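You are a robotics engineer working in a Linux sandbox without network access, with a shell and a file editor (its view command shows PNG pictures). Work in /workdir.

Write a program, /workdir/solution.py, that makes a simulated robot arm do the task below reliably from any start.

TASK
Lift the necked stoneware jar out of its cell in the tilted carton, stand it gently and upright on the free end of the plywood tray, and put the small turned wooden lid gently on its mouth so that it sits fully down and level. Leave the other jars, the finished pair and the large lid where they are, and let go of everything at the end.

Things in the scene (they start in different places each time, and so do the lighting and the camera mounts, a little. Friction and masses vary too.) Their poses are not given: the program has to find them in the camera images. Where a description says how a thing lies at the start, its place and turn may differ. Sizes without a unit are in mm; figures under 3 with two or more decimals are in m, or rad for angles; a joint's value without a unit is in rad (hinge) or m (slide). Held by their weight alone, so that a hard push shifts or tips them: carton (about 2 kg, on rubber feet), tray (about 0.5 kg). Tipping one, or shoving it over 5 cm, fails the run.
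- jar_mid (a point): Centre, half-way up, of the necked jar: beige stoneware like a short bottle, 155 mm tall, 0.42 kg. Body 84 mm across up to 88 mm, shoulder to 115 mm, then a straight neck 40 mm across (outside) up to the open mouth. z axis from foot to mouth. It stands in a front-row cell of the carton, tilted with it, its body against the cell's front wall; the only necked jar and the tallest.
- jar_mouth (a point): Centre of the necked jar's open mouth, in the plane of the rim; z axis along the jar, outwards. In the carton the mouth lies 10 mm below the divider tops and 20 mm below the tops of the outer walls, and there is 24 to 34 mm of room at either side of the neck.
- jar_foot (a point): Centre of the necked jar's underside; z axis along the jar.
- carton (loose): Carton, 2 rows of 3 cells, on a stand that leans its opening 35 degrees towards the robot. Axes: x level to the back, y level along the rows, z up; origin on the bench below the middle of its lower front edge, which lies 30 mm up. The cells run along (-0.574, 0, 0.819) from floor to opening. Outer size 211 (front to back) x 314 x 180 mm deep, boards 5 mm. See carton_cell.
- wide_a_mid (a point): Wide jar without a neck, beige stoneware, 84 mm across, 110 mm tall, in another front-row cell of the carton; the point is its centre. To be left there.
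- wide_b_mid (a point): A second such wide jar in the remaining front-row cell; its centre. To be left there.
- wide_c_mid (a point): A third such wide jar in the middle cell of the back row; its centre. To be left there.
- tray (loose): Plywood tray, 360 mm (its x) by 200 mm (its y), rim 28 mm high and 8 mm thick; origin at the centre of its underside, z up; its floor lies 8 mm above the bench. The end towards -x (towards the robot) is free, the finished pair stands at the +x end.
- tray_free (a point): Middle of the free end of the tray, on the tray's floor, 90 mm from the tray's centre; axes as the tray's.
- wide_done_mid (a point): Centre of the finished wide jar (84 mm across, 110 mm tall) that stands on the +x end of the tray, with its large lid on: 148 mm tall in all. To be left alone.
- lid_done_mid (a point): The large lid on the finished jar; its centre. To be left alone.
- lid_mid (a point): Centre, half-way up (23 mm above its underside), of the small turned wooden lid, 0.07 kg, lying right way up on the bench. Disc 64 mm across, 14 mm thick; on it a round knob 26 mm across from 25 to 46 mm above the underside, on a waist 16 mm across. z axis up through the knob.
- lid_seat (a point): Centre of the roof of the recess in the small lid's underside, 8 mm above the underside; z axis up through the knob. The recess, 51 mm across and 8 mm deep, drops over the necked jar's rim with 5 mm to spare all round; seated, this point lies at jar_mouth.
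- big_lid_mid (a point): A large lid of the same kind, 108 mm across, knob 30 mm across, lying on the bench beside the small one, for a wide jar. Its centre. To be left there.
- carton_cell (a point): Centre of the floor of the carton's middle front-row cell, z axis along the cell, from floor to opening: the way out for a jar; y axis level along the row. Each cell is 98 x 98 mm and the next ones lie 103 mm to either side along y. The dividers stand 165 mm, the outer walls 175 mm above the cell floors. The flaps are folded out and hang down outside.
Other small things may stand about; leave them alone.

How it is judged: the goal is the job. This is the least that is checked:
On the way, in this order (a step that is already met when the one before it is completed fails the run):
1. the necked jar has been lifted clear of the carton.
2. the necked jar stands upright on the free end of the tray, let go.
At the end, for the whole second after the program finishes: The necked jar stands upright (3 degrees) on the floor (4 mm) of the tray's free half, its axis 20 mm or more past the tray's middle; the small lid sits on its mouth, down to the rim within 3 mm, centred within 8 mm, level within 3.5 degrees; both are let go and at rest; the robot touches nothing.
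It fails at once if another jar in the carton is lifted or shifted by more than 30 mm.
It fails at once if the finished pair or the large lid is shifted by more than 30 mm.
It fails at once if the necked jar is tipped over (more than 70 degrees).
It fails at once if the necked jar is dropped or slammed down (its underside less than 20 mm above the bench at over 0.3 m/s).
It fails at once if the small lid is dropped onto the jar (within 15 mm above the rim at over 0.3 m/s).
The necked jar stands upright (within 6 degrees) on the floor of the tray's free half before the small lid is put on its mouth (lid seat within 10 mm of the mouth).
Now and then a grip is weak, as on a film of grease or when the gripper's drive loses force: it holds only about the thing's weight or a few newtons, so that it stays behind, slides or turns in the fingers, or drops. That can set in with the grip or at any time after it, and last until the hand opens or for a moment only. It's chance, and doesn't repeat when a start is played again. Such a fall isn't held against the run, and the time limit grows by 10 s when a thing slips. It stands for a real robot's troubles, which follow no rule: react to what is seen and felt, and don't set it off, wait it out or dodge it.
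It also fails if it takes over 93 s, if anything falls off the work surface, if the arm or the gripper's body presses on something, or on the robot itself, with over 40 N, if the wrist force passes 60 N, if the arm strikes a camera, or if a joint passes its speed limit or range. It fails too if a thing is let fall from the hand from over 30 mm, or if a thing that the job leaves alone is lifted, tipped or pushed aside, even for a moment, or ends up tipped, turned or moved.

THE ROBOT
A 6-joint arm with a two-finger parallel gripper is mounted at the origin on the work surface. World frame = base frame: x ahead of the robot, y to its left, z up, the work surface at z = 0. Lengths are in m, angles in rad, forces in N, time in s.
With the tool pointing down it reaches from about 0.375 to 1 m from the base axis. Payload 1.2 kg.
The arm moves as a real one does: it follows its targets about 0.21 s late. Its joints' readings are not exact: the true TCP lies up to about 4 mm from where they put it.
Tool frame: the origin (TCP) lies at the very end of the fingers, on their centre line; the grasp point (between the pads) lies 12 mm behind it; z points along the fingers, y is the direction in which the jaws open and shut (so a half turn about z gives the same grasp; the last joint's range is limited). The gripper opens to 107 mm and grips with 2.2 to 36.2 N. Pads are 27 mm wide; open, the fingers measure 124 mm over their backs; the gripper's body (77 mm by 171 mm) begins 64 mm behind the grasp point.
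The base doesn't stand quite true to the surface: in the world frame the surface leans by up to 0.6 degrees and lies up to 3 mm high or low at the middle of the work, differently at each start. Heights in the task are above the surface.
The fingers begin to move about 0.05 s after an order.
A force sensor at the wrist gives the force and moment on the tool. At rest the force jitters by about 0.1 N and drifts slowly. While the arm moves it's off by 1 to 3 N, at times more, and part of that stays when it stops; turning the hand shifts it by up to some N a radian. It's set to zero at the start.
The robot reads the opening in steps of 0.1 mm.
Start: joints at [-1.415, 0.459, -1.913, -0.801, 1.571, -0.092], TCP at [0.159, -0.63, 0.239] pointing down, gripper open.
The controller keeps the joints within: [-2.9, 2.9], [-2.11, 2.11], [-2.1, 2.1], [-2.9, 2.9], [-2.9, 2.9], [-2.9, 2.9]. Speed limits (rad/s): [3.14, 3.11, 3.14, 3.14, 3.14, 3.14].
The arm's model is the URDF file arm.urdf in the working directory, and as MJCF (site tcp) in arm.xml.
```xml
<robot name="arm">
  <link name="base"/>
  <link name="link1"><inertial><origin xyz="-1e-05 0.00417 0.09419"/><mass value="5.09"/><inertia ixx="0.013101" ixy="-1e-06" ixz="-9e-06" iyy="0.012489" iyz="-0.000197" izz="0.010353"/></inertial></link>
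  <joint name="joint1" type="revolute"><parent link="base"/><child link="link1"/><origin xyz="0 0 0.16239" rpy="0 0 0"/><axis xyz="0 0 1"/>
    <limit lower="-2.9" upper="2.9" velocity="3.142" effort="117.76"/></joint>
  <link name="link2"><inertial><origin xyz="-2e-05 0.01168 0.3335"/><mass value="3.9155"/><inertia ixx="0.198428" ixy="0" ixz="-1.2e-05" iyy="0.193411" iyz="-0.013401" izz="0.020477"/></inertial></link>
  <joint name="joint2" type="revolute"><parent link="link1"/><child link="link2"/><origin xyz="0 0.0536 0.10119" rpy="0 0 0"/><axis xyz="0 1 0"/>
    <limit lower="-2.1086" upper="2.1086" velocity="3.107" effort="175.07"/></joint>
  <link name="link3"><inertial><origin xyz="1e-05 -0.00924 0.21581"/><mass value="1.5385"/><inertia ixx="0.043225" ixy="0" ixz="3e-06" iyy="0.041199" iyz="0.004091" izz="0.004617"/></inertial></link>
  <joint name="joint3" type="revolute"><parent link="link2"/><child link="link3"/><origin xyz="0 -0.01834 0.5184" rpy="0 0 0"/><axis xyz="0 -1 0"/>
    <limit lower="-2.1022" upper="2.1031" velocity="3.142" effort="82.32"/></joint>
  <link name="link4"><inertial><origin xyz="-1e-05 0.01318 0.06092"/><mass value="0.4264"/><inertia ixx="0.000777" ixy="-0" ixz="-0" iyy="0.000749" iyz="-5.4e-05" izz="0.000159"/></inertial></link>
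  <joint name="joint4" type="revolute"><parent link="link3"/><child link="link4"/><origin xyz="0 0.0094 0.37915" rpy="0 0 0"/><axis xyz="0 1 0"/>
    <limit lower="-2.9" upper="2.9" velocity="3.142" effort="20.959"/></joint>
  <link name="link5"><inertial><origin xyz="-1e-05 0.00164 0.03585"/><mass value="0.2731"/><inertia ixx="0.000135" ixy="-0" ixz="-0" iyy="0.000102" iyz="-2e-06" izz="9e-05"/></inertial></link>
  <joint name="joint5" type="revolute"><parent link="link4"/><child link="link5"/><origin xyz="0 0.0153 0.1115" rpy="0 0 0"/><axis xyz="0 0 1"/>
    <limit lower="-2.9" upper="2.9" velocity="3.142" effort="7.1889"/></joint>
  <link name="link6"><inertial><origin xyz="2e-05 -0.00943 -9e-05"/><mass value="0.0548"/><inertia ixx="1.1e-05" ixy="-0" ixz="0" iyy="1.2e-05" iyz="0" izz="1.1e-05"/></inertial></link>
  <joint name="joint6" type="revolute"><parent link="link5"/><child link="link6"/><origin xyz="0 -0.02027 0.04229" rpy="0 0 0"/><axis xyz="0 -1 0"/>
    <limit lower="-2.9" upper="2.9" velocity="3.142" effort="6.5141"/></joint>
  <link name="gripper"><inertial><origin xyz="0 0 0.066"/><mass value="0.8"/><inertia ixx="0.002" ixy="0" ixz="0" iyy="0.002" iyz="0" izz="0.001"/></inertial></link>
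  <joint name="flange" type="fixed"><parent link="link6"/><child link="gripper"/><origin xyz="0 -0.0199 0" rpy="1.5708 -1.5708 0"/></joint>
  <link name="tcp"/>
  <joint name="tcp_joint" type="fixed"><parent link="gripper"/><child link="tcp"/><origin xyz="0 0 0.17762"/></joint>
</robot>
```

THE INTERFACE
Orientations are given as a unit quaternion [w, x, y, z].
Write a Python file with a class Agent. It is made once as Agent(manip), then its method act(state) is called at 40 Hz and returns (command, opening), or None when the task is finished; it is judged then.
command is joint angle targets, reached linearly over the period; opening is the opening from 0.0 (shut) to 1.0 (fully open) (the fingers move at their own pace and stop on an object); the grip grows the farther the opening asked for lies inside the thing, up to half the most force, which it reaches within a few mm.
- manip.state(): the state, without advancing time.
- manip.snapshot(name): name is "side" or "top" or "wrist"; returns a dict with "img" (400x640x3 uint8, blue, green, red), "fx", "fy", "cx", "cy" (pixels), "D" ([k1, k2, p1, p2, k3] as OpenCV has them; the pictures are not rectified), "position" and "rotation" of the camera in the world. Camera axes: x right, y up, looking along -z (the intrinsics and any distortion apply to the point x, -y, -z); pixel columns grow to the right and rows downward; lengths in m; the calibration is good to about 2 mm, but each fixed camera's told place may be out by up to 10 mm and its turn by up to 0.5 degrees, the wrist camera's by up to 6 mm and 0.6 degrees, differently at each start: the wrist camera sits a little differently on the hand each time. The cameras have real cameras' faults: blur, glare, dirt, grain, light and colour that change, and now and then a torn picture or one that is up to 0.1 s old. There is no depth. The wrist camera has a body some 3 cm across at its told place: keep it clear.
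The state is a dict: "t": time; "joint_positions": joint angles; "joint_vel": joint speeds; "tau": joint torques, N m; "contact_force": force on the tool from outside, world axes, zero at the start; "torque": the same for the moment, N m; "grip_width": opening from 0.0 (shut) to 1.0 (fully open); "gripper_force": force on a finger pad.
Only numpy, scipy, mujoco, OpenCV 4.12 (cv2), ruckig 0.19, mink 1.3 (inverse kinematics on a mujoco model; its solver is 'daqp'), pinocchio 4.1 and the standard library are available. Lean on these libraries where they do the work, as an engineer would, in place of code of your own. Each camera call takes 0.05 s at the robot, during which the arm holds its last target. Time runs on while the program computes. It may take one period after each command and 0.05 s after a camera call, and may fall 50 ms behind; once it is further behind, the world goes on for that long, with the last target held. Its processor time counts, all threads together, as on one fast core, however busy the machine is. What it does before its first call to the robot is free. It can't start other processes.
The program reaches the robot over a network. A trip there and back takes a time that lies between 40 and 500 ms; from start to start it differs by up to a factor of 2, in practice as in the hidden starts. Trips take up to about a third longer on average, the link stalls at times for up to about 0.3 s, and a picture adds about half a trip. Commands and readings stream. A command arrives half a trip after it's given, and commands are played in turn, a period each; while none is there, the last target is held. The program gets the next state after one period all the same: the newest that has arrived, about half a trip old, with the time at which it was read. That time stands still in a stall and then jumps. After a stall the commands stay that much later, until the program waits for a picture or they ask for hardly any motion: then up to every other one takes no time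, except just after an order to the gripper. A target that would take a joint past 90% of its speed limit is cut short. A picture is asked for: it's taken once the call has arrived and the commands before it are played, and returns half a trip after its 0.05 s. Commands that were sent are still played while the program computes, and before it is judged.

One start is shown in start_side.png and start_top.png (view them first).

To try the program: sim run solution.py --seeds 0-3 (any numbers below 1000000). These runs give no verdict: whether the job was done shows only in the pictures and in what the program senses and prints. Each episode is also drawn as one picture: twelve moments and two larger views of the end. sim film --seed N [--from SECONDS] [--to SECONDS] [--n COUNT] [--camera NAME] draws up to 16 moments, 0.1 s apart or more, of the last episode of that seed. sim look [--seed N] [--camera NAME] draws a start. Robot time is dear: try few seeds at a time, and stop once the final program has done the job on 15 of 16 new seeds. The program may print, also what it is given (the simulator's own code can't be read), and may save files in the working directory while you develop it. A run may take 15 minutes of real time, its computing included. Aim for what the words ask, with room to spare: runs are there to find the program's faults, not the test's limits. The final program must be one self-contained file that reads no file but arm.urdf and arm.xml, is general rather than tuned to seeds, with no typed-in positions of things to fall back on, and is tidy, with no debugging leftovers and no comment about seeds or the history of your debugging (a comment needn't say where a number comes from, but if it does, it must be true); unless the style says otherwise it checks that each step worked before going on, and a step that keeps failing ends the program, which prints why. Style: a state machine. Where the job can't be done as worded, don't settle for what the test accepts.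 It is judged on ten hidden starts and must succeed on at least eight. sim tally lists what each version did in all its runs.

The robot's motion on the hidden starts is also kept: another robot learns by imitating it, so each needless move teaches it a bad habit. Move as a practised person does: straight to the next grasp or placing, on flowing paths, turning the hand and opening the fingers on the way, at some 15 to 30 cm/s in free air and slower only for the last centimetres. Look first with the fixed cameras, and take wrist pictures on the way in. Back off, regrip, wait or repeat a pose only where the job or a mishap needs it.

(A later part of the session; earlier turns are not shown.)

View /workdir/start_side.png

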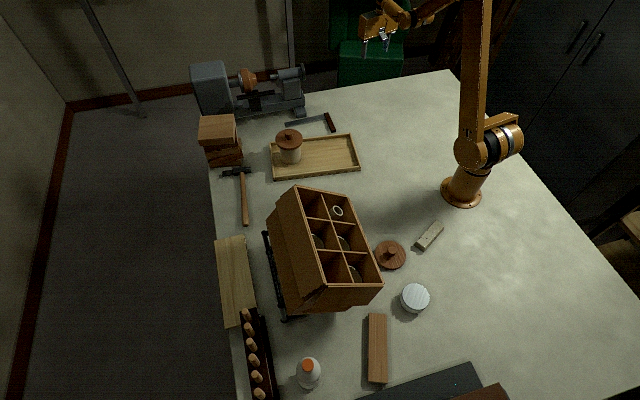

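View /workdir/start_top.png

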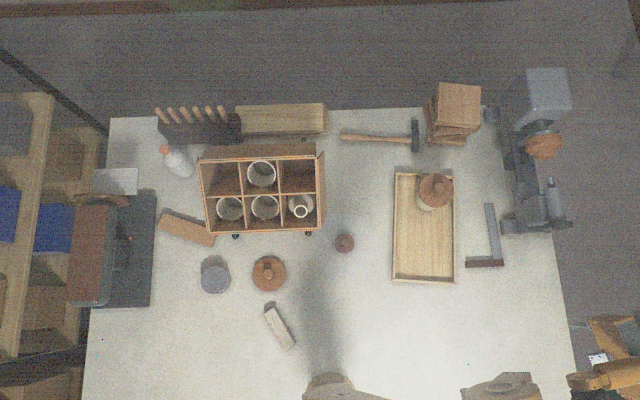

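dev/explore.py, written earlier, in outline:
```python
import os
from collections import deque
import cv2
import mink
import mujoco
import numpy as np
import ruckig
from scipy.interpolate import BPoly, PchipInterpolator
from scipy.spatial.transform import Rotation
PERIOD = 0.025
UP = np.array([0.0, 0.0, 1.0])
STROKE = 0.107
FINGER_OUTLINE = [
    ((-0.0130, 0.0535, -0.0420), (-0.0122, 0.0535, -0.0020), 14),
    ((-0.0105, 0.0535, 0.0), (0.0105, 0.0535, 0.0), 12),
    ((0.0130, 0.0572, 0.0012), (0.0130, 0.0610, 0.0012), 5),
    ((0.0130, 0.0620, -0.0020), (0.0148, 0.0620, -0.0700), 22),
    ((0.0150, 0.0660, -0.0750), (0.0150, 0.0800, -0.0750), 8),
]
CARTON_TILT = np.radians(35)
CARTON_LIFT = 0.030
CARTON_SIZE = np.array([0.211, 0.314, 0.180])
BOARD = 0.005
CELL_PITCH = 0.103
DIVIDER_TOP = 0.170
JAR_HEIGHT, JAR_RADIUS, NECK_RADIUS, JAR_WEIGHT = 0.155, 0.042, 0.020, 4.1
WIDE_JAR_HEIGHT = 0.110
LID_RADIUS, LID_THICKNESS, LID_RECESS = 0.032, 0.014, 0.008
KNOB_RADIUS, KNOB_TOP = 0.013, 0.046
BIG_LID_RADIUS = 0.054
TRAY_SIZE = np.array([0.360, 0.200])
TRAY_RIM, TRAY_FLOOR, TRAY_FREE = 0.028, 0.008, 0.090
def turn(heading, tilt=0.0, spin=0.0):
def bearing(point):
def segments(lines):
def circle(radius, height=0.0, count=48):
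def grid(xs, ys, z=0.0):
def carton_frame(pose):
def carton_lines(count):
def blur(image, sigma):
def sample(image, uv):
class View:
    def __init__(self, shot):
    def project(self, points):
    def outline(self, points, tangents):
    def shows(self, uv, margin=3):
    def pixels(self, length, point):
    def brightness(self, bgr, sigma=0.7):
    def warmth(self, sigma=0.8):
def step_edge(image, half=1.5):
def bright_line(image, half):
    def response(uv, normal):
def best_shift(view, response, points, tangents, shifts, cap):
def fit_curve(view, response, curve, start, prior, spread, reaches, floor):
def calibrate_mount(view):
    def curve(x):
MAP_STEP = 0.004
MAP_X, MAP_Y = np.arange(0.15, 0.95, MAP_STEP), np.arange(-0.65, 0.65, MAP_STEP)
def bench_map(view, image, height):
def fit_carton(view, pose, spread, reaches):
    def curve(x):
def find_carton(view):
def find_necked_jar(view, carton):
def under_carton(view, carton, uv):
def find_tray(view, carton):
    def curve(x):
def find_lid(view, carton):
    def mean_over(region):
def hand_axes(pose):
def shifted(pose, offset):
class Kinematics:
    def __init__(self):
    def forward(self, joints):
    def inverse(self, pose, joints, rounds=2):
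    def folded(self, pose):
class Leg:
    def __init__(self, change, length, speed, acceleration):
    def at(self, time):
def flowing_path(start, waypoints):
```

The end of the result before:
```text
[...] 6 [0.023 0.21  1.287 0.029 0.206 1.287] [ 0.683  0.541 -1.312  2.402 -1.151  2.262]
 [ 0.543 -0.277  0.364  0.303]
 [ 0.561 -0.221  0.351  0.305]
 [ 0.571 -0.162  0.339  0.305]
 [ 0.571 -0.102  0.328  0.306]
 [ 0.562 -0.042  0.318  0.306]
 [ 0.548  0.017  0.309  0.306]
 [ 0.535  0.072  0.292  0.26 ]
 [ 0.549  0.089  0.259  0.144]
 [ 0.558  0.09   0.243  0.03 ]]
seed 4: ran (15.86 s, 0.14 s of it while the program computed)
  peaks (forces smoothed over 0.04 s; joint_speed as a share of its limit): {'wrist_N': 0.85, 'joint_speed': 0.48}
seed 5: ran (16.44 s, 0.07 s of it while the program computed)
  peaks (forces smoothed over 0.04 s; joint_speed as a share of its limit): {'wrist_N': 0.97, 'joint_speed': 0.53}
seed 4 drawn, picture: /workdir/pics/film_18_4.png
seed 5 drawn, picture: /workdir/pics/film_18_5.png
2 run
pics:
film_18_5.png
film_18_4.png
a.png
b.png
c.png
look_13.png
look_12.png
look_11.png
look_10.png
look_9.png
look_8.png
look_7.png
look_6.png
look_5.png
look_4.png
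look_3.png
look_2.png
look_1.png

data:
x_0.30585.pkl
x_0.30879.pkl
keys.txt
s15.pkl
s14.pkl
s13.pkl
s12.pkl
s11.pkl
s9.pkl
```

```bash
cd /workdir; cat > dev/t3.py <<'E'
import sys,glob;sys.path.insert(0,'dev')
from explore import *
np.set_printoptions(precision=2,suppress=True,linewidth=200)
k=Kinematics();rows=[]
for f in sorted(glob.glob('data/x_*')):
    log,pics=pickle.load(open(f,'rb'));rows.append(np.vstack([cv2.resize(p[1]['img'],None,fx=1.3,fy=1.3) for p in pics[2:]]))
    for i,(st,q,o) in list(enumerate(log))[:260:8]+list(enumerate(log))[-60::5]:
        print('%.2f'%st['t'],(k.forward(st['joint_positions'])[0]-k.forward(q)[0])*1000,(st['joint_positions']-q)*1000,st['contact_force'],st['torque'],'%.1f'%(st['grip_width']*107))
cv2.imwrite('pics/a.png',np.hstack(rows))
E
python3 dev/t3.py
```

View /workdir/pics/a.png

View /workdir/pics/film_18_5.png

```text
0.00 [-0.   -0.01  0.  ] [-0.02  0.   -0.   -0.03  0.03  0.02] [0. 0. 0.] [ 0.   -0.    0.01] 107.1
0.60 [-1.42 -5.25  1.78] [-11.41   1.71  -0.74 -21.45  23.47  11.03] [ 0.02 -0.1  -0.17] [-0.  0.  0.] 97.0
0.80 [ -6.59 -25.72   5.91] [ -57.32    8.85   -3.94 -105.59  115.28   54.21] [ 0.23 -0.43  0.71] [-0.03  0.   -0.  ] 58.7
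1.00 [ -8.69 -52.1    0.67] [-121.98   19.02   -8.13 -226.36  247.64  116.29] [-0.03 -0.67 -0.35] [-0.04 -0.05 -0.01] 54.1
1.20 [ -8.6  -61.68 -23.36] [-175.38   27.38  -11.49 -326.16  357.01  167.57] [ 0.37 -1.11 -0.57] [-0.11 -0.19  0.01] 54.0
1.40 [-17.73 -44.86 -49.05] [-191.52   29.8   -12.63 -358.04  392.55  184.17] [ 2.33 -1.12 -1.39] [-0.11 -0.41  0.02] 54.0
1.60 [-38.72 -24.47 -57.04] [-182.76   28.22  -12.22 -343.38  376.89  176.76] [ 2.45 -1.11 -0.53] [-0.02 -0.57  0.02] 54.0
1.80 [-59.51 -16.66 -48.27] [-164.15   25.03  -11.06 -309.39  339.84  159.41] [ 4.04 -0.84 -1.35] [ 0.16 -0.65  0.06] 54.0
2.00 [-72.09 -21.07 -33.02] [-146.13   21.89   -9.89 -275.68  302.95  142.12] [ 3.89 -0.05 -1.13] [ 0.36 -0.61  0.08] 54.0
2.20 [-75.92 -31.88 -17.95] [-131.82   19.43   -9.05 -248.52  273.29  128.2 ] [ 3.93  1.14 -2.14] [ 0.53 -0.49  0.1 ] 54.0
2.40 [-72.83 -44.78  -5.18] [-120.97   17.36   -8.37 -227.7   250.65  117.64] [ 3.81  1.28 -4.02] [ 0.66 -0.33  0.1 ] 54.0
2.60 [-64.75 -57.28   4.63] [-112.69   15.67   -7.91 -211.58  233.32  109.51] [ 2.21  1.81 -3.33] [ 0.73 -0.17  0.1 ] 54.0
2.80 [-53.21 -68.12  11.67] [-106.23   14.06   -7.54 -198.88  219.78  103.2 ] [ 1.43  1.95 -3.19] [0.76 0.01 0.09] 54.0
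3.00 [-39.57 -76.62  16.08] [-101.12   12.51   -7.3  -188.47  209.1    98.23] [ 1.51  3.34 -3.68] [0.75 0.16 0.08] 54.0
3.20 [-24.85 -82.48  18.21] [ -96.9    10.76   -7.2  -179.67  200.43   94.18] [ 2.11  2.39 -2.99] [0.7  0.31 0.09] 54.0
3.40 [ -9.99 -85.81  18.5 ] [ -93.54    8.6    -7.13 -172.03  193.49   90.93] [ 1.4   2.63 -2.56] [0.62 0.4  0.06] 54.0
3.60 [  4.18 -86.78  17.26] [ -90.86    5.75   -7.25 -164.85  187.95   88.36] [ 0.96  3.17 -2.3 ] [0.52 0.48 0.07] 54.0
3.80 [ 16.89 -85.8   15.31] [ -88.88    1.08   -7.63 -157.36  183.89   86.45] [-0.14  1.44 -2.17] [0.41 0.52 0.05] 54.0
3.97 [ 29.05 -93.34  15.96] [ -97.86   -8.57   -9.47 -164.7   202.59   95.26] [-0.45  0.55 -2.82] [0.29 0.52 0.03] 54.0
4.20 [ 28.81 -86.71  25.41] [ -92.03  -45.53  -13.24 -126.12  194.59   91.74] [-0.5   1.36 -1.92] [0.22 0.51 0.06] 54.0
4.40 [  7.71 -80.64  54.36] [ -85.28 -113.79  -20.03  -49.17  175.11   82.51] [-0.49  0.1  -1.35] [ 0.09  0.48 -0.02] 54.0
4.60 [-14.83 -37.62  56.79] [ -37.92 -122.86  -16.99   39.58   78.39   37.24] [-1.03  0.81 -1.58] [0.04 0.44 0.01] 54.0
4.80 [-13.42  -8.39  29.73] [ -6.71 -63.41  -7.92  41.96  16.29   7.96] [-0.24  0.17 -0.87] [-0.02  0.42  0.04] 54.0
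5.00 [-4.01 -1.66  7.03] [ -1.36 -14.94  -2.13  13.03   2.41   1.21] [-0.2   0.61 -1.73] [-0.04  0.4   0.01] 54.0
5.20 [-0.64 -0.47  1.4 ] [-0.63 -2.92 -0.34  2.32  0.31  0.16] [-0.32  0.29 -1.43] [-0.05  0.42  0.01] 54.0
5.40 [-0.06 -0.12  0.84] [-0.21 -1.65 -0.02  0.43  0.01 -0.  ] [-0.39  0.43 -1.39] [-0.04  0.4  -0.  ] 54.0
5.75 [-0.01 -0.    0.12] [-0.   -0.25 -0.02  0.03 -0.01 -3.  ] [-0.34  0.35 -1.48] [-0.04  0.4   0.01] 54.0
5.95 [-0.01  0.02  0.01] [  0.02  -0.03  -0.01  -0.    -0.02 -72.62] [-0.51  0.31 -1.41] [-0.04  0.41  0.01] 54.0
6.15 [0.01 0.01 0.03] [   0.01   -0.04    0.01   -0.03   -0.01 -219.1 ] [-0.22  0.48 -1.77] [-0.05  0.4   0.  ] 54.0
6.35 [-0.01  0.03  0.  ] [   0.05   -0.      0.      0.02   -0.03 -329.1 ] [-1.2   0.31 -1.53] [-0.05  0.42  0.01] 54.0
6.55 [-0.    0.01  0.01] [   0.02   -0.01    0.02    0.03   -0.01 -358.41] [-0.09  1.   -1.42] [-0.    0.42  0.02] 54.0
6.75 [ 0.02 -0.    0.01] [   0.      0.01    0.03    0.      0.02 -363.02] [-0.91  1.8  -1.4 ] [-0.02  0.42  0.04] 54.0
6.95 [-0.    0.02  0.01] [   0.04   -0.02    0.      0.      0.03 -363.44] [ 0.01  2.56 -0.7 ] [-0.    0.42  0.04] 54.0
12.88 [-5.52  8.83 47.76] [ 21.26 -88.66  34.05 106.25   4.   137.19] [0.93 3.26 0.67] [0.08 0.31 0.07] 54.0
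13.00 [-14.71   3.36  62.03] [   0.43 -125.42   23.05  139.28   -1.66   48.91] [0.79 3.43 0.48] [0.08 0.3  0.07] 54.0
13.12 [-18.41   0.98  67.22] [  -8.28 -141.21   10.6   146.96   -4.31    8.8 ] [ 0.73  3.22 -0.84] [0.1  0.31 0.08] 54.0
13.25 [-17.55  -0.08  61.98] [ -10.33 -132.7    -0.18  130.24   -4.81   -3.71] [ 0.56  3.68 -0.43] [0.07 0.3  0.06] 54.0
13.38 [-13.54  -0.3   47.49] [  -8.39 -102.59   -5.86   96.2    -3.87   -6.14] [ 0.27  3.83 -0.13] [0.08 0.27 0.07] 54.0
13.50 [-8.96 -0.13 28.23] [ -5.3  -61.42  -6.78  57.    -2.59  -4.48] [ 0.11  3.23 -1.06] [0.08 0.31 0.07] 54.0
13.62 [-4.34 -0.07 11.92] [ -2.58 -25.89  -3.69  25.14  -1.33  -2.26] [ 0.54  3.88 -1.31] [0.07 0.3  0.07] 54.0
13.75 [-1.65 -0.03  3.87] [-1.   -8.36 -1.38  8.79 -0.55 -0.94] [ 0.64  2.73 -0.87] [0.09 0.32 0.06] 54.0
13.88 [-0.36 -0.04  1.66] [-0.35 -3.64 -0.43  2.84 -0.24 -0.4 ] [ 0.72  3.15 -0.66] [0.09 0.29 0.07] 54.0
14.00 [ 0.08 -0.04  1.1 ] [-0.11 -2.48 -0.16  0.95 -0.09 -0.14] [ 0.63  3.39 -0.21] [0.09 0.28 0.06] 54.0
14.12 [ 0.16 -0.04  0.68] [-0.04 -1.53 -0.03  0.32 -0.03 -0.06] [ 0.36  3.28 -0.39] [0.07 0.3  0.06] 54.0
14.25 [ 0.07 -0.02  0.33] [-0.02 -0.75 -0.04  0.13 -0.03 -0.04] [ 0.79  3.22 -0.45] [0.08 0.3  0.07] 54.0
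0.00 [-0.01 -0.01  0.  ] [-0.02  0.   -0.   -0.03  0.03  0.01] [0. 0. 0.] [-0.01 -0.   -0.  ] 107.1
0.52 [-3.63 -4.55  1.76] [-13.05   0.35  -2.19 -19.31  18.84   7.34] [ 0.02  0.09 -0.14] [ 0.   -0.    0.01] 95.6
0.72 [-17.27 -22.46   6.63] [-64.51   1.9  -10.77 -93.88  91.29  35.49] [-0.44 -0.65  0.04] [-0.04  0.01 -0.02] 57.9
0.92 [-30.94 -47.09   5.54] [-135.83    4.03  -22.89 -199.17  194.05   75.22] [-0.34 -0.32  0.13] [-0.08 -0.05 -0.01] 54.0
1.12 [-36.84 -61.79  -9.84] [-193.86    5.82  -32.72 -284.89  277.7   107.59] [-0.84 -1.17  1.16] [-0.13 -0.17 -0.02] 54.0
1.32 [-39.3  -56.32 -30.32] [-213.16    6.38  -36.16 -314.93  307.53  119.07] [1.09 0.1  0.34] [-0.15 -0.38 -0.04] 54.0
1.52 [-47.29 -43.89 -42.31] [-207.42    6.17  -35.38 -307.94  300.96  116.49] [ 2.33 -1.91 -0.15] [-0.08 -0.57 -0.03] 54.0
1.72 [-57.43 -36.36 -42.57] [-189.32    5.49  -32.38 -282.11  275.94  106.77] [ 2.94 -1.09  0.21] [ 0.06 -0.65 -0.01] 54.0
1.92 [-64.72 -36.63 -35.9 ] [-169.82    4.76  -29.14 -253.58  248.11   96.06] [ 3.99 -0.32 -0.74] [ 0.25 -0.62  0.02] 54.0
2.12 [-67.48 -42.31 -26.98] [-153.61    4.12  -26.4  -229.45  224.59   87.  ] [ 3.55 -0.31 -1.18] [ 0.41 -0.55  0.05] 54.0
2.32 [-65.93 -50.53 -18.09] [-141.05    3.59  -24.29 -210.67  206.28   79.97] [ 2.65 -0.08 -1.9 ] [ 0.55 -0.43  0.07] 54.0
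2.52 [-60.83 -59.39 -10.03] [-131.43    3.08  -22.66 -196.24  192.32   74.62] [ 2.9   0.64 -2.06] [ 0.65 -0.26  0.1 ] 54.0
2.72 [-52.91 -67.77  -3.14] [-124.03    2.64  -21.41 -185.03  181.48   70.47] [ 2.57  1.8  -1.82] [ 0.71 -0.09  0.09] 54.0
2.92 [-42.85 -74.9    2.54] [-118.15    2.16  -20.5  -176.18  173.09   67.33] [ 2.7   1.23 -2.74] [0.73 0.06 0.11] 54.0
3.12 [-31.21 -80.43   7.03] [-113.49    1.61  -19.76 -169.04  166.45   64.83] [ 1.05  1.1  -2.4 ] [0.72 0.23 0.1 ] 54.0
3.32 [-18.6 -84.1  10.3] [-109.69    1.    -19.26 -163.2   161.2    62.99] [ 0.27  1.13 -0.91] [0.67 0.36 0.09] 54.0
3.52 [ -5.48 -85.81  12.5 ] [-106.54    0.2   -18.87 -158.28  157.05   61.51] [ 0.35  2.33 -2.49] [0.6  0.48 0.1 ] 54.0
3.68 [  7.31 -95.8   15.21] [-116.47   -0.88  -20.83 -172.44  172.22   67.7 ] [ 0.12  2.52 -2.5 ] [0.53 0.54 0.09] 54.0
3.92 [ 21.43 -92.86  15.84] [-112.45   -2.86  -20.75 -167.98  169.57   67.03] [-0.58  1.28 -2.88] [0.44 0.62 0.08] 54.0
4.12 [  37.51 -102.5    18.09] [-127.07   -6.74  -23.79 -185.04  189.57   75.42] [-1.26  1.84 -1.99] [0.34 0.62 0.06] 54.0
4.32 [ 51.47 -98.64  18.64] [-126.54  -12.7   -24.92 -182.85  192.89   77.78] [-1.74  0.76 -1.37] [0.25 0.67 0.07] 54.0
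4.52 [ 61.63 -92.43  20.78] [-122.96  -24.8   -27.09 -172.87  195.57   81.36] [-2.13  0.97 -1.24] [0.14 0.63 0.06] 54.0
4.72 [ 48.94 -78.62  38.45] [ -95.26  -67.79  -32.04 -114.41  182.35   84.95] [-1.95  0.77 -0.76] [0.03 0.61 0.05] 54.0
4.92 [  1.78 -36.2   52.54] [-21.53 -97.65 -25.54   5.07  93.33  55.88] [-2.56  0.59 -1.22] [-0.03  0.55  0.05] 54.0
5.12 [-12.26  -7.57  31.75] [  9.09 -58.06 -11.47  33.39  25.91  21.67] [-1.81  0.58 -0.58] [-0.06  0.49  0.07] 54.0
5.32 [-4.25 -1.22  7.32] [  3.75 -13.48  -3.09  11.14   5.11   5.19] [-1.43 -0.22 -1.18] [-0.11  0.48  0.04] 54.0
5.52 [-0.58 -0.39  1.47] [ 0.19 -2.61 -0.43  2.03  0.71  0.79] [-1.56 -0.51 -1.2 ] [-0.11  0.48  0.03] 54.0
5.72 [-0.08 -0.05  0.89] [ 0.02 -1.51 -0.05  0.38  0.09  0.11] [-1.83 -0.45 -0.69] [-0.11  0.47  0.03] 54.0
5.92 [-0.02 -0.01  0.3 ] [-0.01 -0.51 -0.01  0.09 -0.04  0.02] [-1.67 -0.62 -0.73] [-0.11  0.49  0.04] 54.0
6.27 [-0.01  0.01  0.03] [  0.01  -0.05  -0.     0.    -0.01 -16.07] [-1.54 -0.4  -0.75] [-0.11  0.47  0.04] 54.0
6.47 [-0.02  0.01 -0.  ] [   0.03    0.     -0.01    0.02    0.01 -121.43] [-1.55 -0.61 -0.91] [-0.1   0.46  0.04] 54.0
6.67 [-0.01  0.02  0.01] [   0.04   -0.02    0.      0.      0.   -266.69] [-1.01 -0.18 -0.43] [-0.09  0.45  0.02] 54.0
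6.87 [-0.02  0.03  0.  ] [   0.05   -0.      0.01    0.03   -0.   -336.98] [-1.39  0.2  -1.15] [-0.1   0.45  0.01] 54.0
13.47 [-11.87  19.36  43.79] [  55.79 -104.19    7.54   73.96   16.42  151.16] [ 0.17 -1.95  1.77] [-0.12  0.26 -0.07] 54.0
13.60 [-19.56   7.1   59.5 ] [  10.31 -139.78    2.53  116.32    1.62   52.67] [ 0.01 -1.36  1.12] [-0.1   0.25 -0.07] 54.0
13.72 [-20.76   1.67  66.22] [  -7.02 -151.07    1.01  137.36   -3.08    9.61] [ 1.22 -1.83  0.74] [-0.1   0.22 -0.06] 54.0
13.85 [-17.49  -0.05  62.08] [  -9.86 -137.95    0.59  133.12   -3.57   -2.91] [ 0.4  -1.61  0.91] [-0.1   0.22 -0.06] 54.0
13.97 [-12.16  -0.57  47.98] [  -7.84 -104.57    0.51  105.56   -2.23   -5.05] [ 1.09 -1.48 -0.07] [-0.09  0.22 -0.05] 54.0
14.10 [-6.94 -0.58 28.89] [ -5.01 -62.11   0.39  65.48  -1.28  -3.63] [ 0.14 -0.84 -0.01] [-0.08  0.24 -0.03] 54.0
14.22 [-3.01 -0.58 12.38] [ -2.96 -26.27   0.35  29.32  -0.6   -1.88] [ 0.82 -1.06  0.12] [-0.08  0.24 -0.05] 54.0
14.35 [-1.06 -0.35  4.12] [-1.45 -8.66  0.16 10.2  -0.3  -0.76] [ 0.83 -1.51 -0.33] [-0.09  0.24 -0.06] 54.0
14.47 [-0.15 -0.19  1.76] [-0.6  -3.85  0.06  3.27 -0.15 -0.3 ] [ 0.69 -1.83  0.22] [-0.1   0.23 -0.06] 54.0
14.60 [ 0.21 -0.12  1.14] [-0.24 -2.61  0.07  1.06 -0.08 -0.16] [ 0.5  -1.46  0.26] [-0.09  0.22 -0.06] 54.0
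14.72 [ 0.2  -0.04  0.66] [-0.05 -1.57  0.01  0.3  -0.07 -0.07] [ 0.56 -1.56  0.67] [-0.08  0.23 -0.05] 54.0
14.85 [ 0.11 -0.02  0.32] [-0.02 -0.77  0.01  0.11 -0.05 -0.03] [ 0.57 -1.51  0.41] [-0.09  0.23 -0.05] 54.0
```

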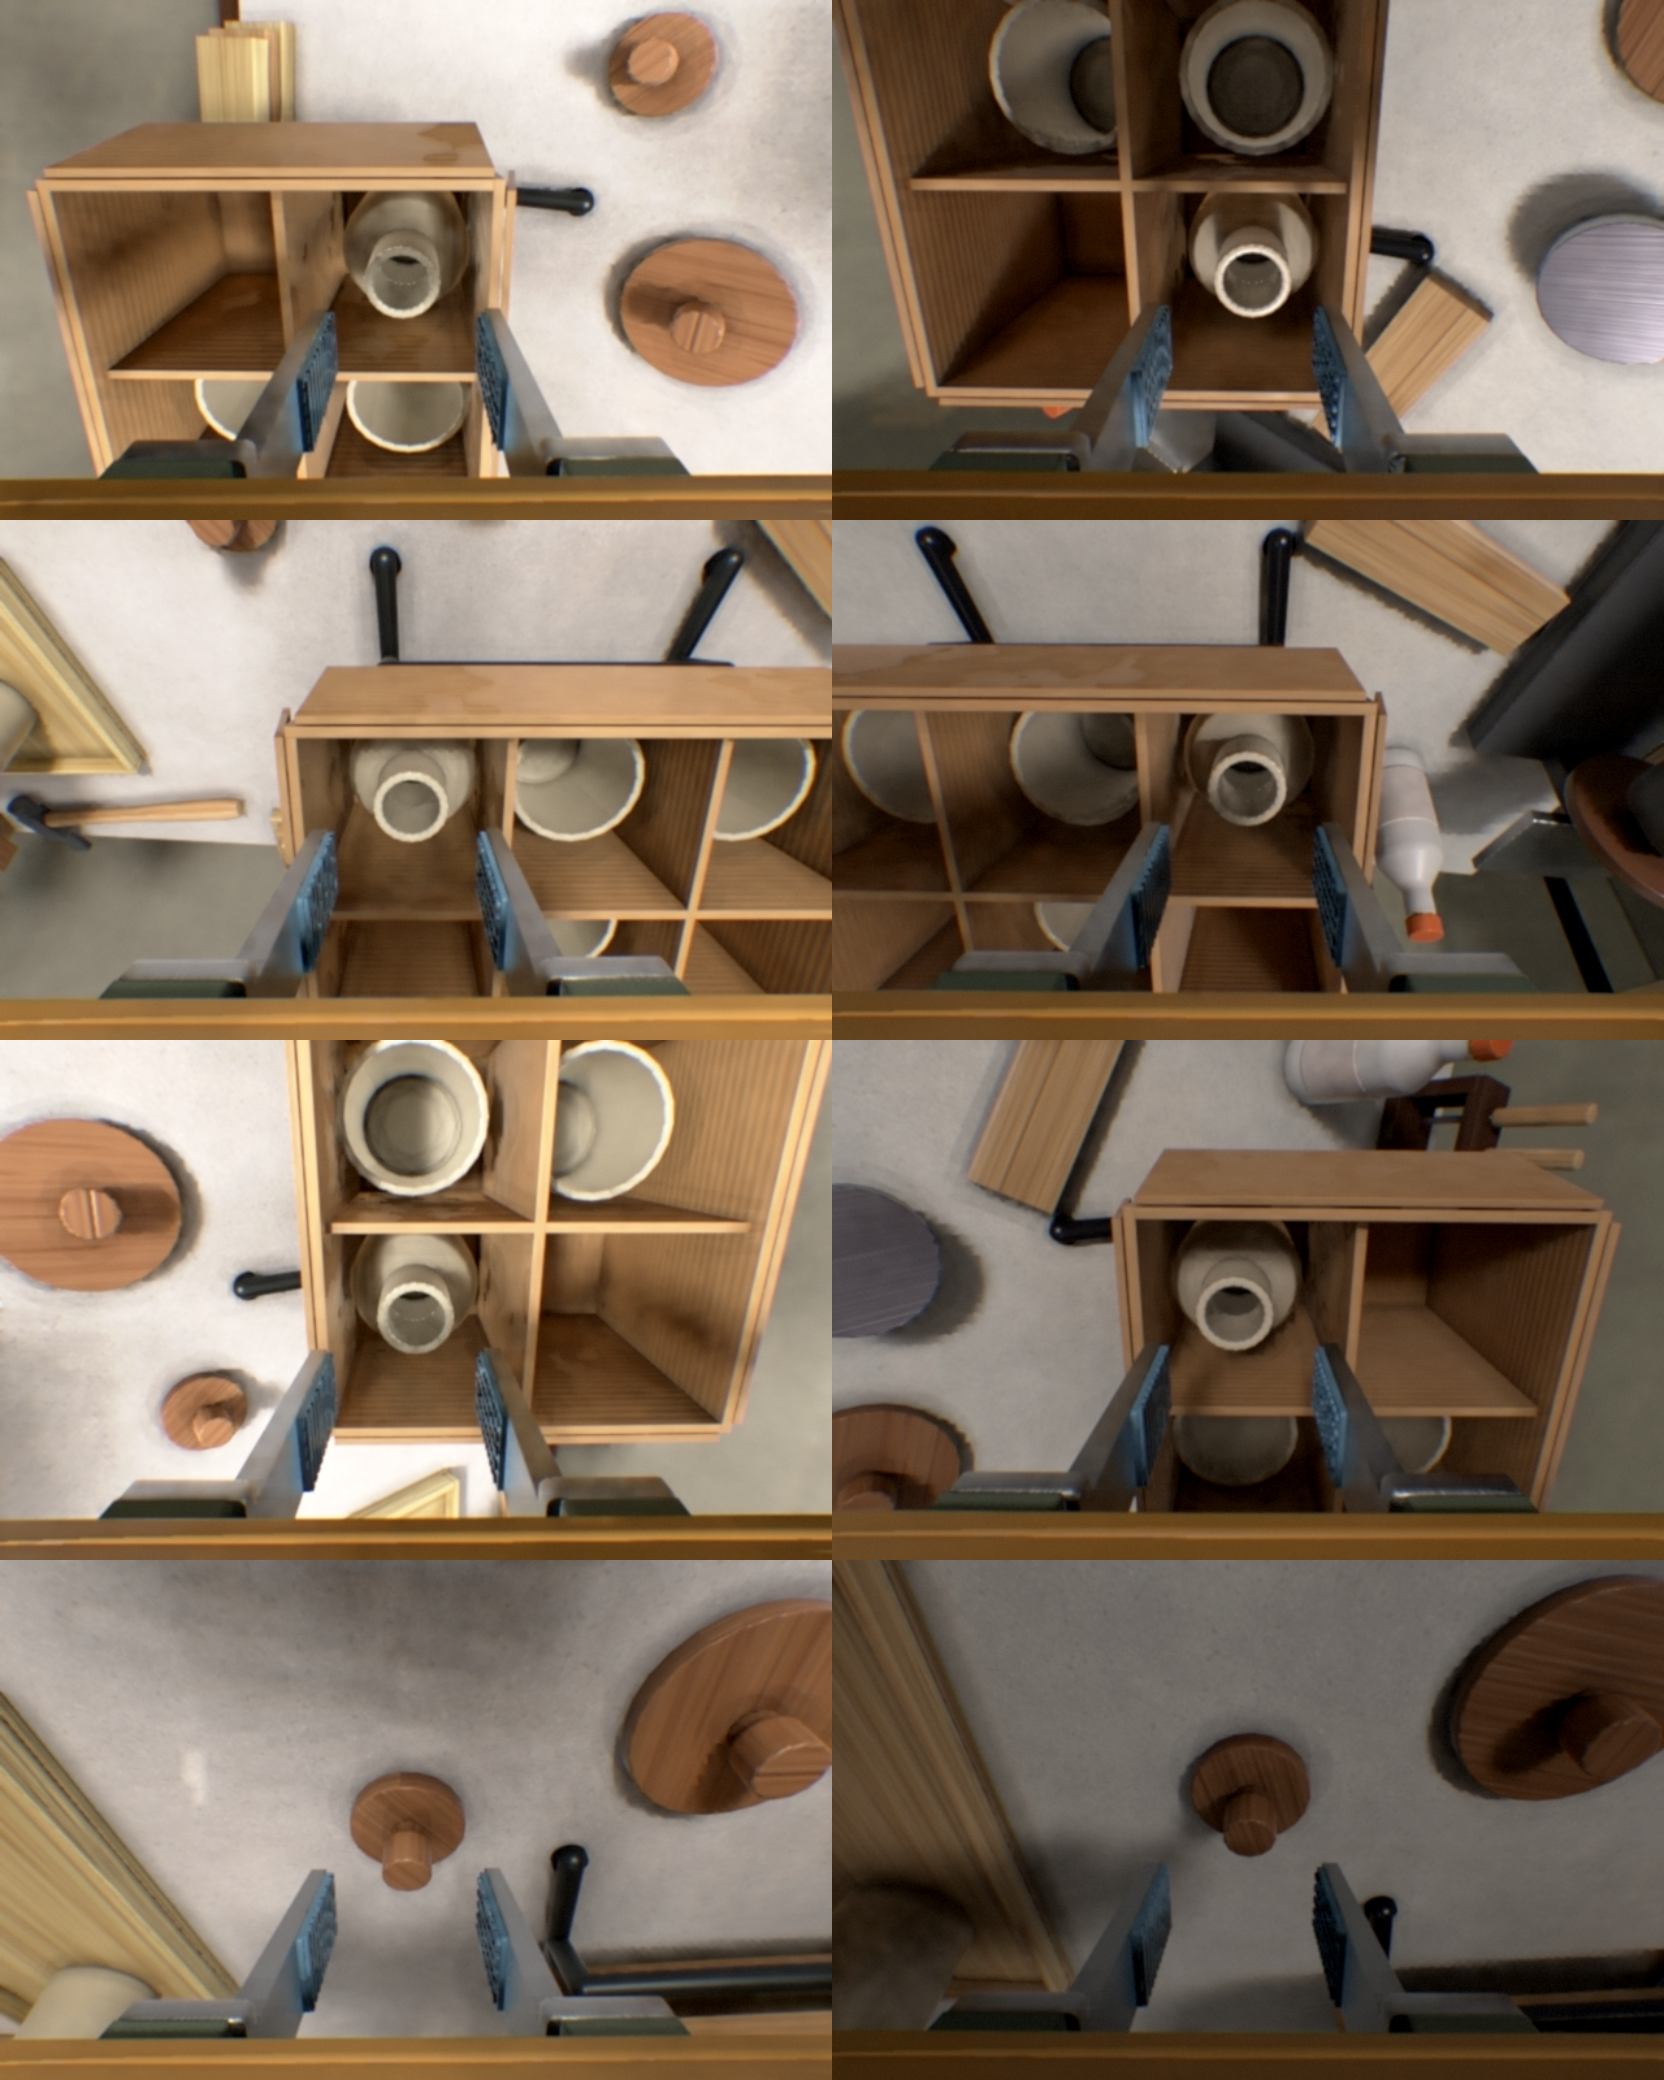

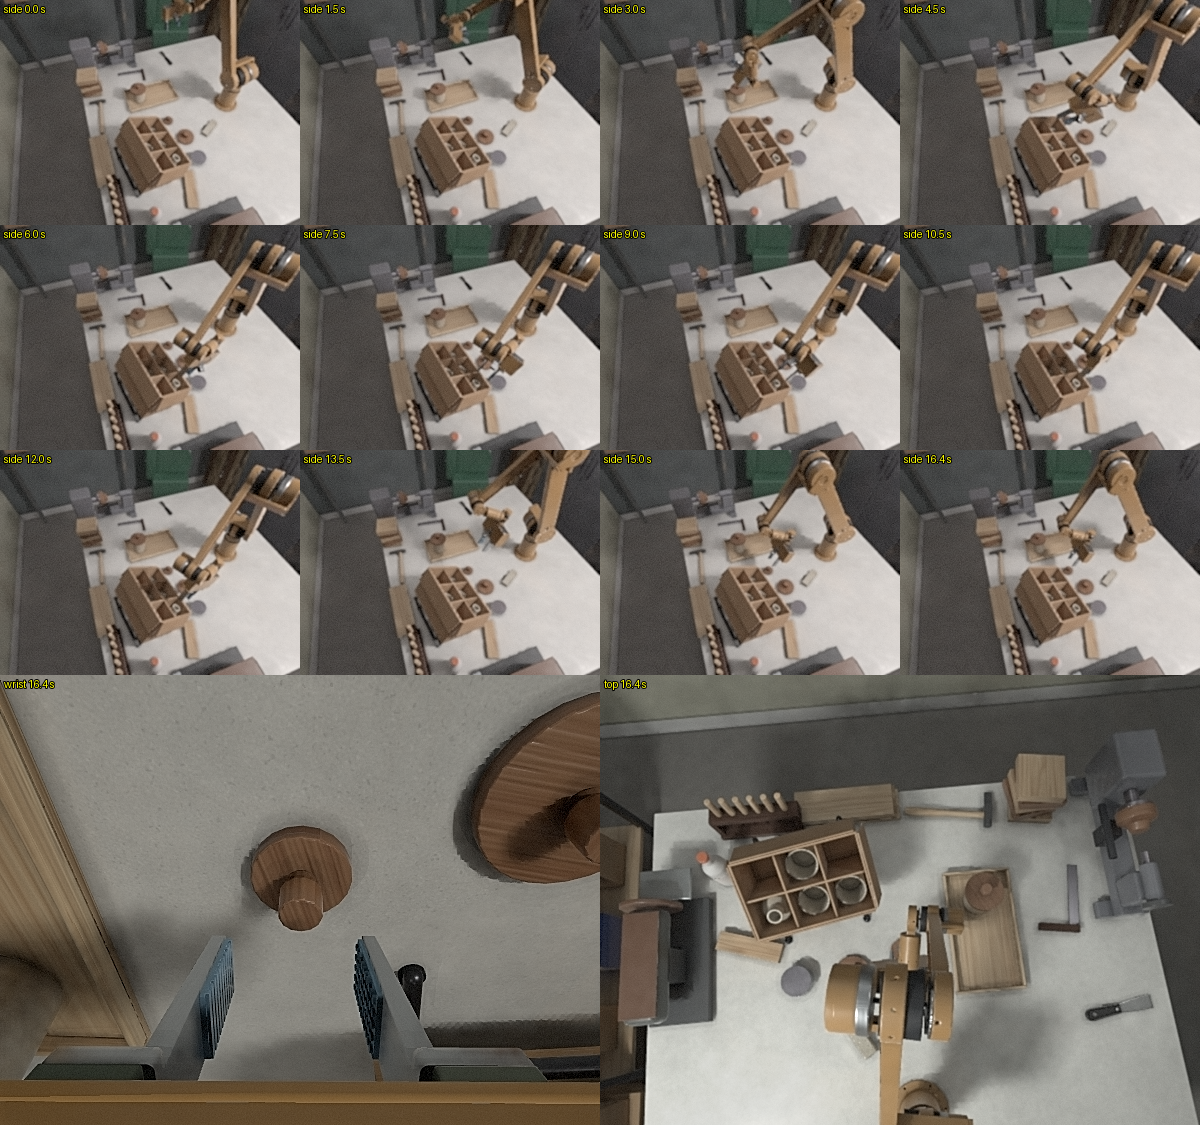

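```bash
cd /workdir; cat > dev/p2.py <<'E'


def measure_mouth(view, guess, axes, search, depth=0.005):
    """The centre of the jar's rim in a wrist picture, or None.

    `axes` are the jar's; the rim is sought within `search` across and `depth` along the jar.
    """
    points, tangents = (part @ axes.T for part in circle(RIM_RADIUS))
    half = view.pixels(0.004, guess)
    line = bright_line(view.brightness((0.6, 0.4, 0), 0.35 * half), half)
    across = np.arange(-search, search + 1e-4, 0.002)
    shifts = np.array([grid(across, across, z) for z in np.arange(-depth, depth + 1e-4, 0.005)])
    start, _ = best_shift(view, line, points[::2], tangents[::2], guess + shifts @ axes.T, 0.3)
    mouth, support = fit_curve(view, line, lambda x: (x + points, tangents), start, guess,
                               [search, search, depth], (4, 2.5), 0.05)
    return mouth if support > 0.6 else None


def lid_outline(view, base):
    """The outline of the level small lid whose underside's centre is `base`, relative to that."""
    bodies = [[circle(LID_RADIUS, z) for z in (0.0, LID_THICKNESS)],
              [circle(KNOB_RADIUS, z, 24) for z in (KNOB_BOTTOM, KNOB_TOP)]]
    cover = np.zeros(view.image.shape[:2], np.float32)
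    for low, high in bodies:
        corners = view.project(base + np.vstack([low[0], high[0]])).round().astype(np.int32)
        cv2.fillConvexPoly(cover, cv2.convexHull(corners), 1.0)
    points, tangents = (np.vstack(part) for part in zip(*bodies[0], *bodies[1]))
    uv, normal = view.outline(base + points, tangents)
    free = sample(cover, uv + 1.5 * normal) < 0.5
    return points[free], tangents[free]


def measure_lid(view, guess, search, depth=0.004):
    """The centre of the small lid's underside in a wrist picture, or None."""
    warmth = view.warmth(1.0)
    points, tangents = lid_outline(view, guess)
    across = np.arange(-search, search + 1e-4, 0.002)
    start, _ = best_shift(view, step_edge(warmth, 3.0), points, tangents, guess + grid(across, across), 0.3)
    points, tangents = lid_outline(view, start)
    base, support = fit_curve(view, step_edge(warmth), lambda x: (x + points, tangents), start, guess,
                              [search, search, depth], (5, 2.5), 0.05)
    return base if support > 0.6 else None
E
sed -i 's/^WIDE_JAR_HEIGHT.*/RIM_RADIUS = 0.0178  # middle of the light ring round the mouth/; s/^KNOB_RADIUS, KNOB_TOP = .*/KNOB_RADIUS, KNOB_BOTTOM, KNOB_TOP = 0.013, 0.025, 0.046/' dev/p1.py
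cat dev/p1.py dev/p2.py dev/p3.py dev/x1.py > dev/explore.py
cat > dev/t4.py <<'E'
import sys,glob;sys.path.insert(0,'dev')
from explore import *
import explore
np.set_printoptions(precision=1,suppress=True,linewidth=200)
k=Kinematics();rows=[]
of=explore.fit_curve
def fc(view,r,curve,*a):
    x,s=of(view,r,curve,*a);view.__dict__.setdefault('pts',[]).append(curve(x)[0]);view.sup=s;return x,s
explore.fit_curve=fc
for f in sorted(glob.glob('data/x_*')):
    log,pics=pickle.load(open(f,'rb'))
    v=View(pics[0][1]);c=find_carton(v);j=find_necked_jar(v,c);l=find_lid(v,c);o,A=carton_frame(c)
    w=View(pics[1][1]);p,R=k.forward(pics[1][2]['joint_positions']);w.position=(w.position-p)@R;w.axes=R.T@w.axes;mp,mR=calibrate_mount(w)
    print('mount',(mp-w.position)*1000,'top',c*1000,(o+A@j)*1000)
    row=[];rays=[]
    for i,(n,sh,st) in enumerate(pics[2:]):
        u=View(sh);R=u.axes@w.axes.T;p=u.position-R@w.position;u.position=p+R@mp;u.axes=R@mR
        t=time.process_time()
        if i<3:
            m=measure_mouth(u,o+A@j,A,.024);s1=u.sup;c2,s2=fit_carton(u,c+np.r_[m-o-A@j,0],[.004,.004,.004,.02],(4,2.5))
            o2,A2=carton_frame(c2);rays.append((u.position,(m-u.position)/np.linalg.norm(m-u.position)))
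            print(((m-o)@A)*1000,m*1000,'%.2f %.2f'%(s1,s2),c2*1000,(m-o2)@A2*1000,(p-k.forward(st['joint_positions'])[0])*1000,time.process_time()-t)
        else: print('lid',l*1000,measure_lid(u,l,.03)*1000,u.sup,measure_lid(u,l,.03,.05)*1000)
        im=cv2.resize(sh['img'],None,fx=2,fy=2)
        for P in u.pts:
            for q in u.project(P): cv2.circle(im,tuple(((q+.5)*2).astype(int)),1,(255,0,0),-1)
        row.append(im[200:640,400:880])
    M=[np.eye(3)-np.outer(d,d) for _,d in rays];X=np.linalg.solve(sum(M),sum(m@r[0] for m,r in zip(M,rays)));print('tri',(X-o)@A*1000,[np.linalg.norm(m@(X-r[0]))*1000 for m,r in zip(M,rays)])
    rows.append(np.hstack(row))
cv2.imwrite('pics/a.png',np.vstack(rows))
E
python3 dev/t4.py
```

View /workdir/pics/a.png

```text
mount [-0.8 -1.5 -4.3] top [586.2 221.6   0.7 100.8] [542.4 117.6 188.1]
[ 50.  -95.4 150. ] [551.  122.1 182.2] 0.90 0.74 [590.7 224.5  -0.8  93.1] [ 47.6 -98.3 153.4] [-0.  -0.   0.1] 0.008945680999999928
[ 52.  -97.9 149.8] [553.  119.8 183.2] 1.00 0.55 [591.4 224.4  -0.1  92.8] [  48.7 -100.6  153.1] [-0.  0. -0.] 0.008598682000000135
[  49.7 -100.6  148.4] [552.2 117.  180.7] 1.00 0.93 [591.  224.   -1.3  96.1] [  47.1 -102.7  152.6] [ 0. -0.  0.] 0.008766625999999889
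lid [474.  -2.   0.] [490.   -3.3  -9.2] 0.9682539682539683 [490.2  -3.3  -9.5]
tri [ 49.7 -97.8 156.1] [np.float64(0.11280056585585647), np.float64(0.0965339181789242), np.float64(0.018401637697358267)]
mount [-3.4 -3.  -2.2] top [607.5 229.8   0.7 166.3] [538.8 321.7 189.3]
[ 43.3 106.5 153.6] [537.9 326.1 181.3] 1.00 0.77 [603.9 231.9  -1.7 162.4] [ 47.  103.6 153.9] [-0.  -0.   0.1] 0.00974111600000005
[ 45.9 103.9 152.9] [540.8 324.  182.2] 1.00 0.69 [604.5 231.8  -2.3 155.1] [ 48.8 100.9 154.5] [-0.  0. -0.] 0.008897775000000108
[ 43.3 101.5 152.6] [539.3 321.2 180.6] 1.00 0.65 [604.5 231.2  -2.5 160.8] [ 46.9  99.3 154. ] [0. 0. 0.] 0.008660652000000102
lid [438.   6.   0.] [444.6   9.6 -13.9] 0.864406779661017 [445.2   9.7 -14.7]
tri [ 43.4 104.  160. ] [np.float64(0.10811854012343705), np.float64(0.09197301581601758), np.float64(0.11277407828404153)]
```

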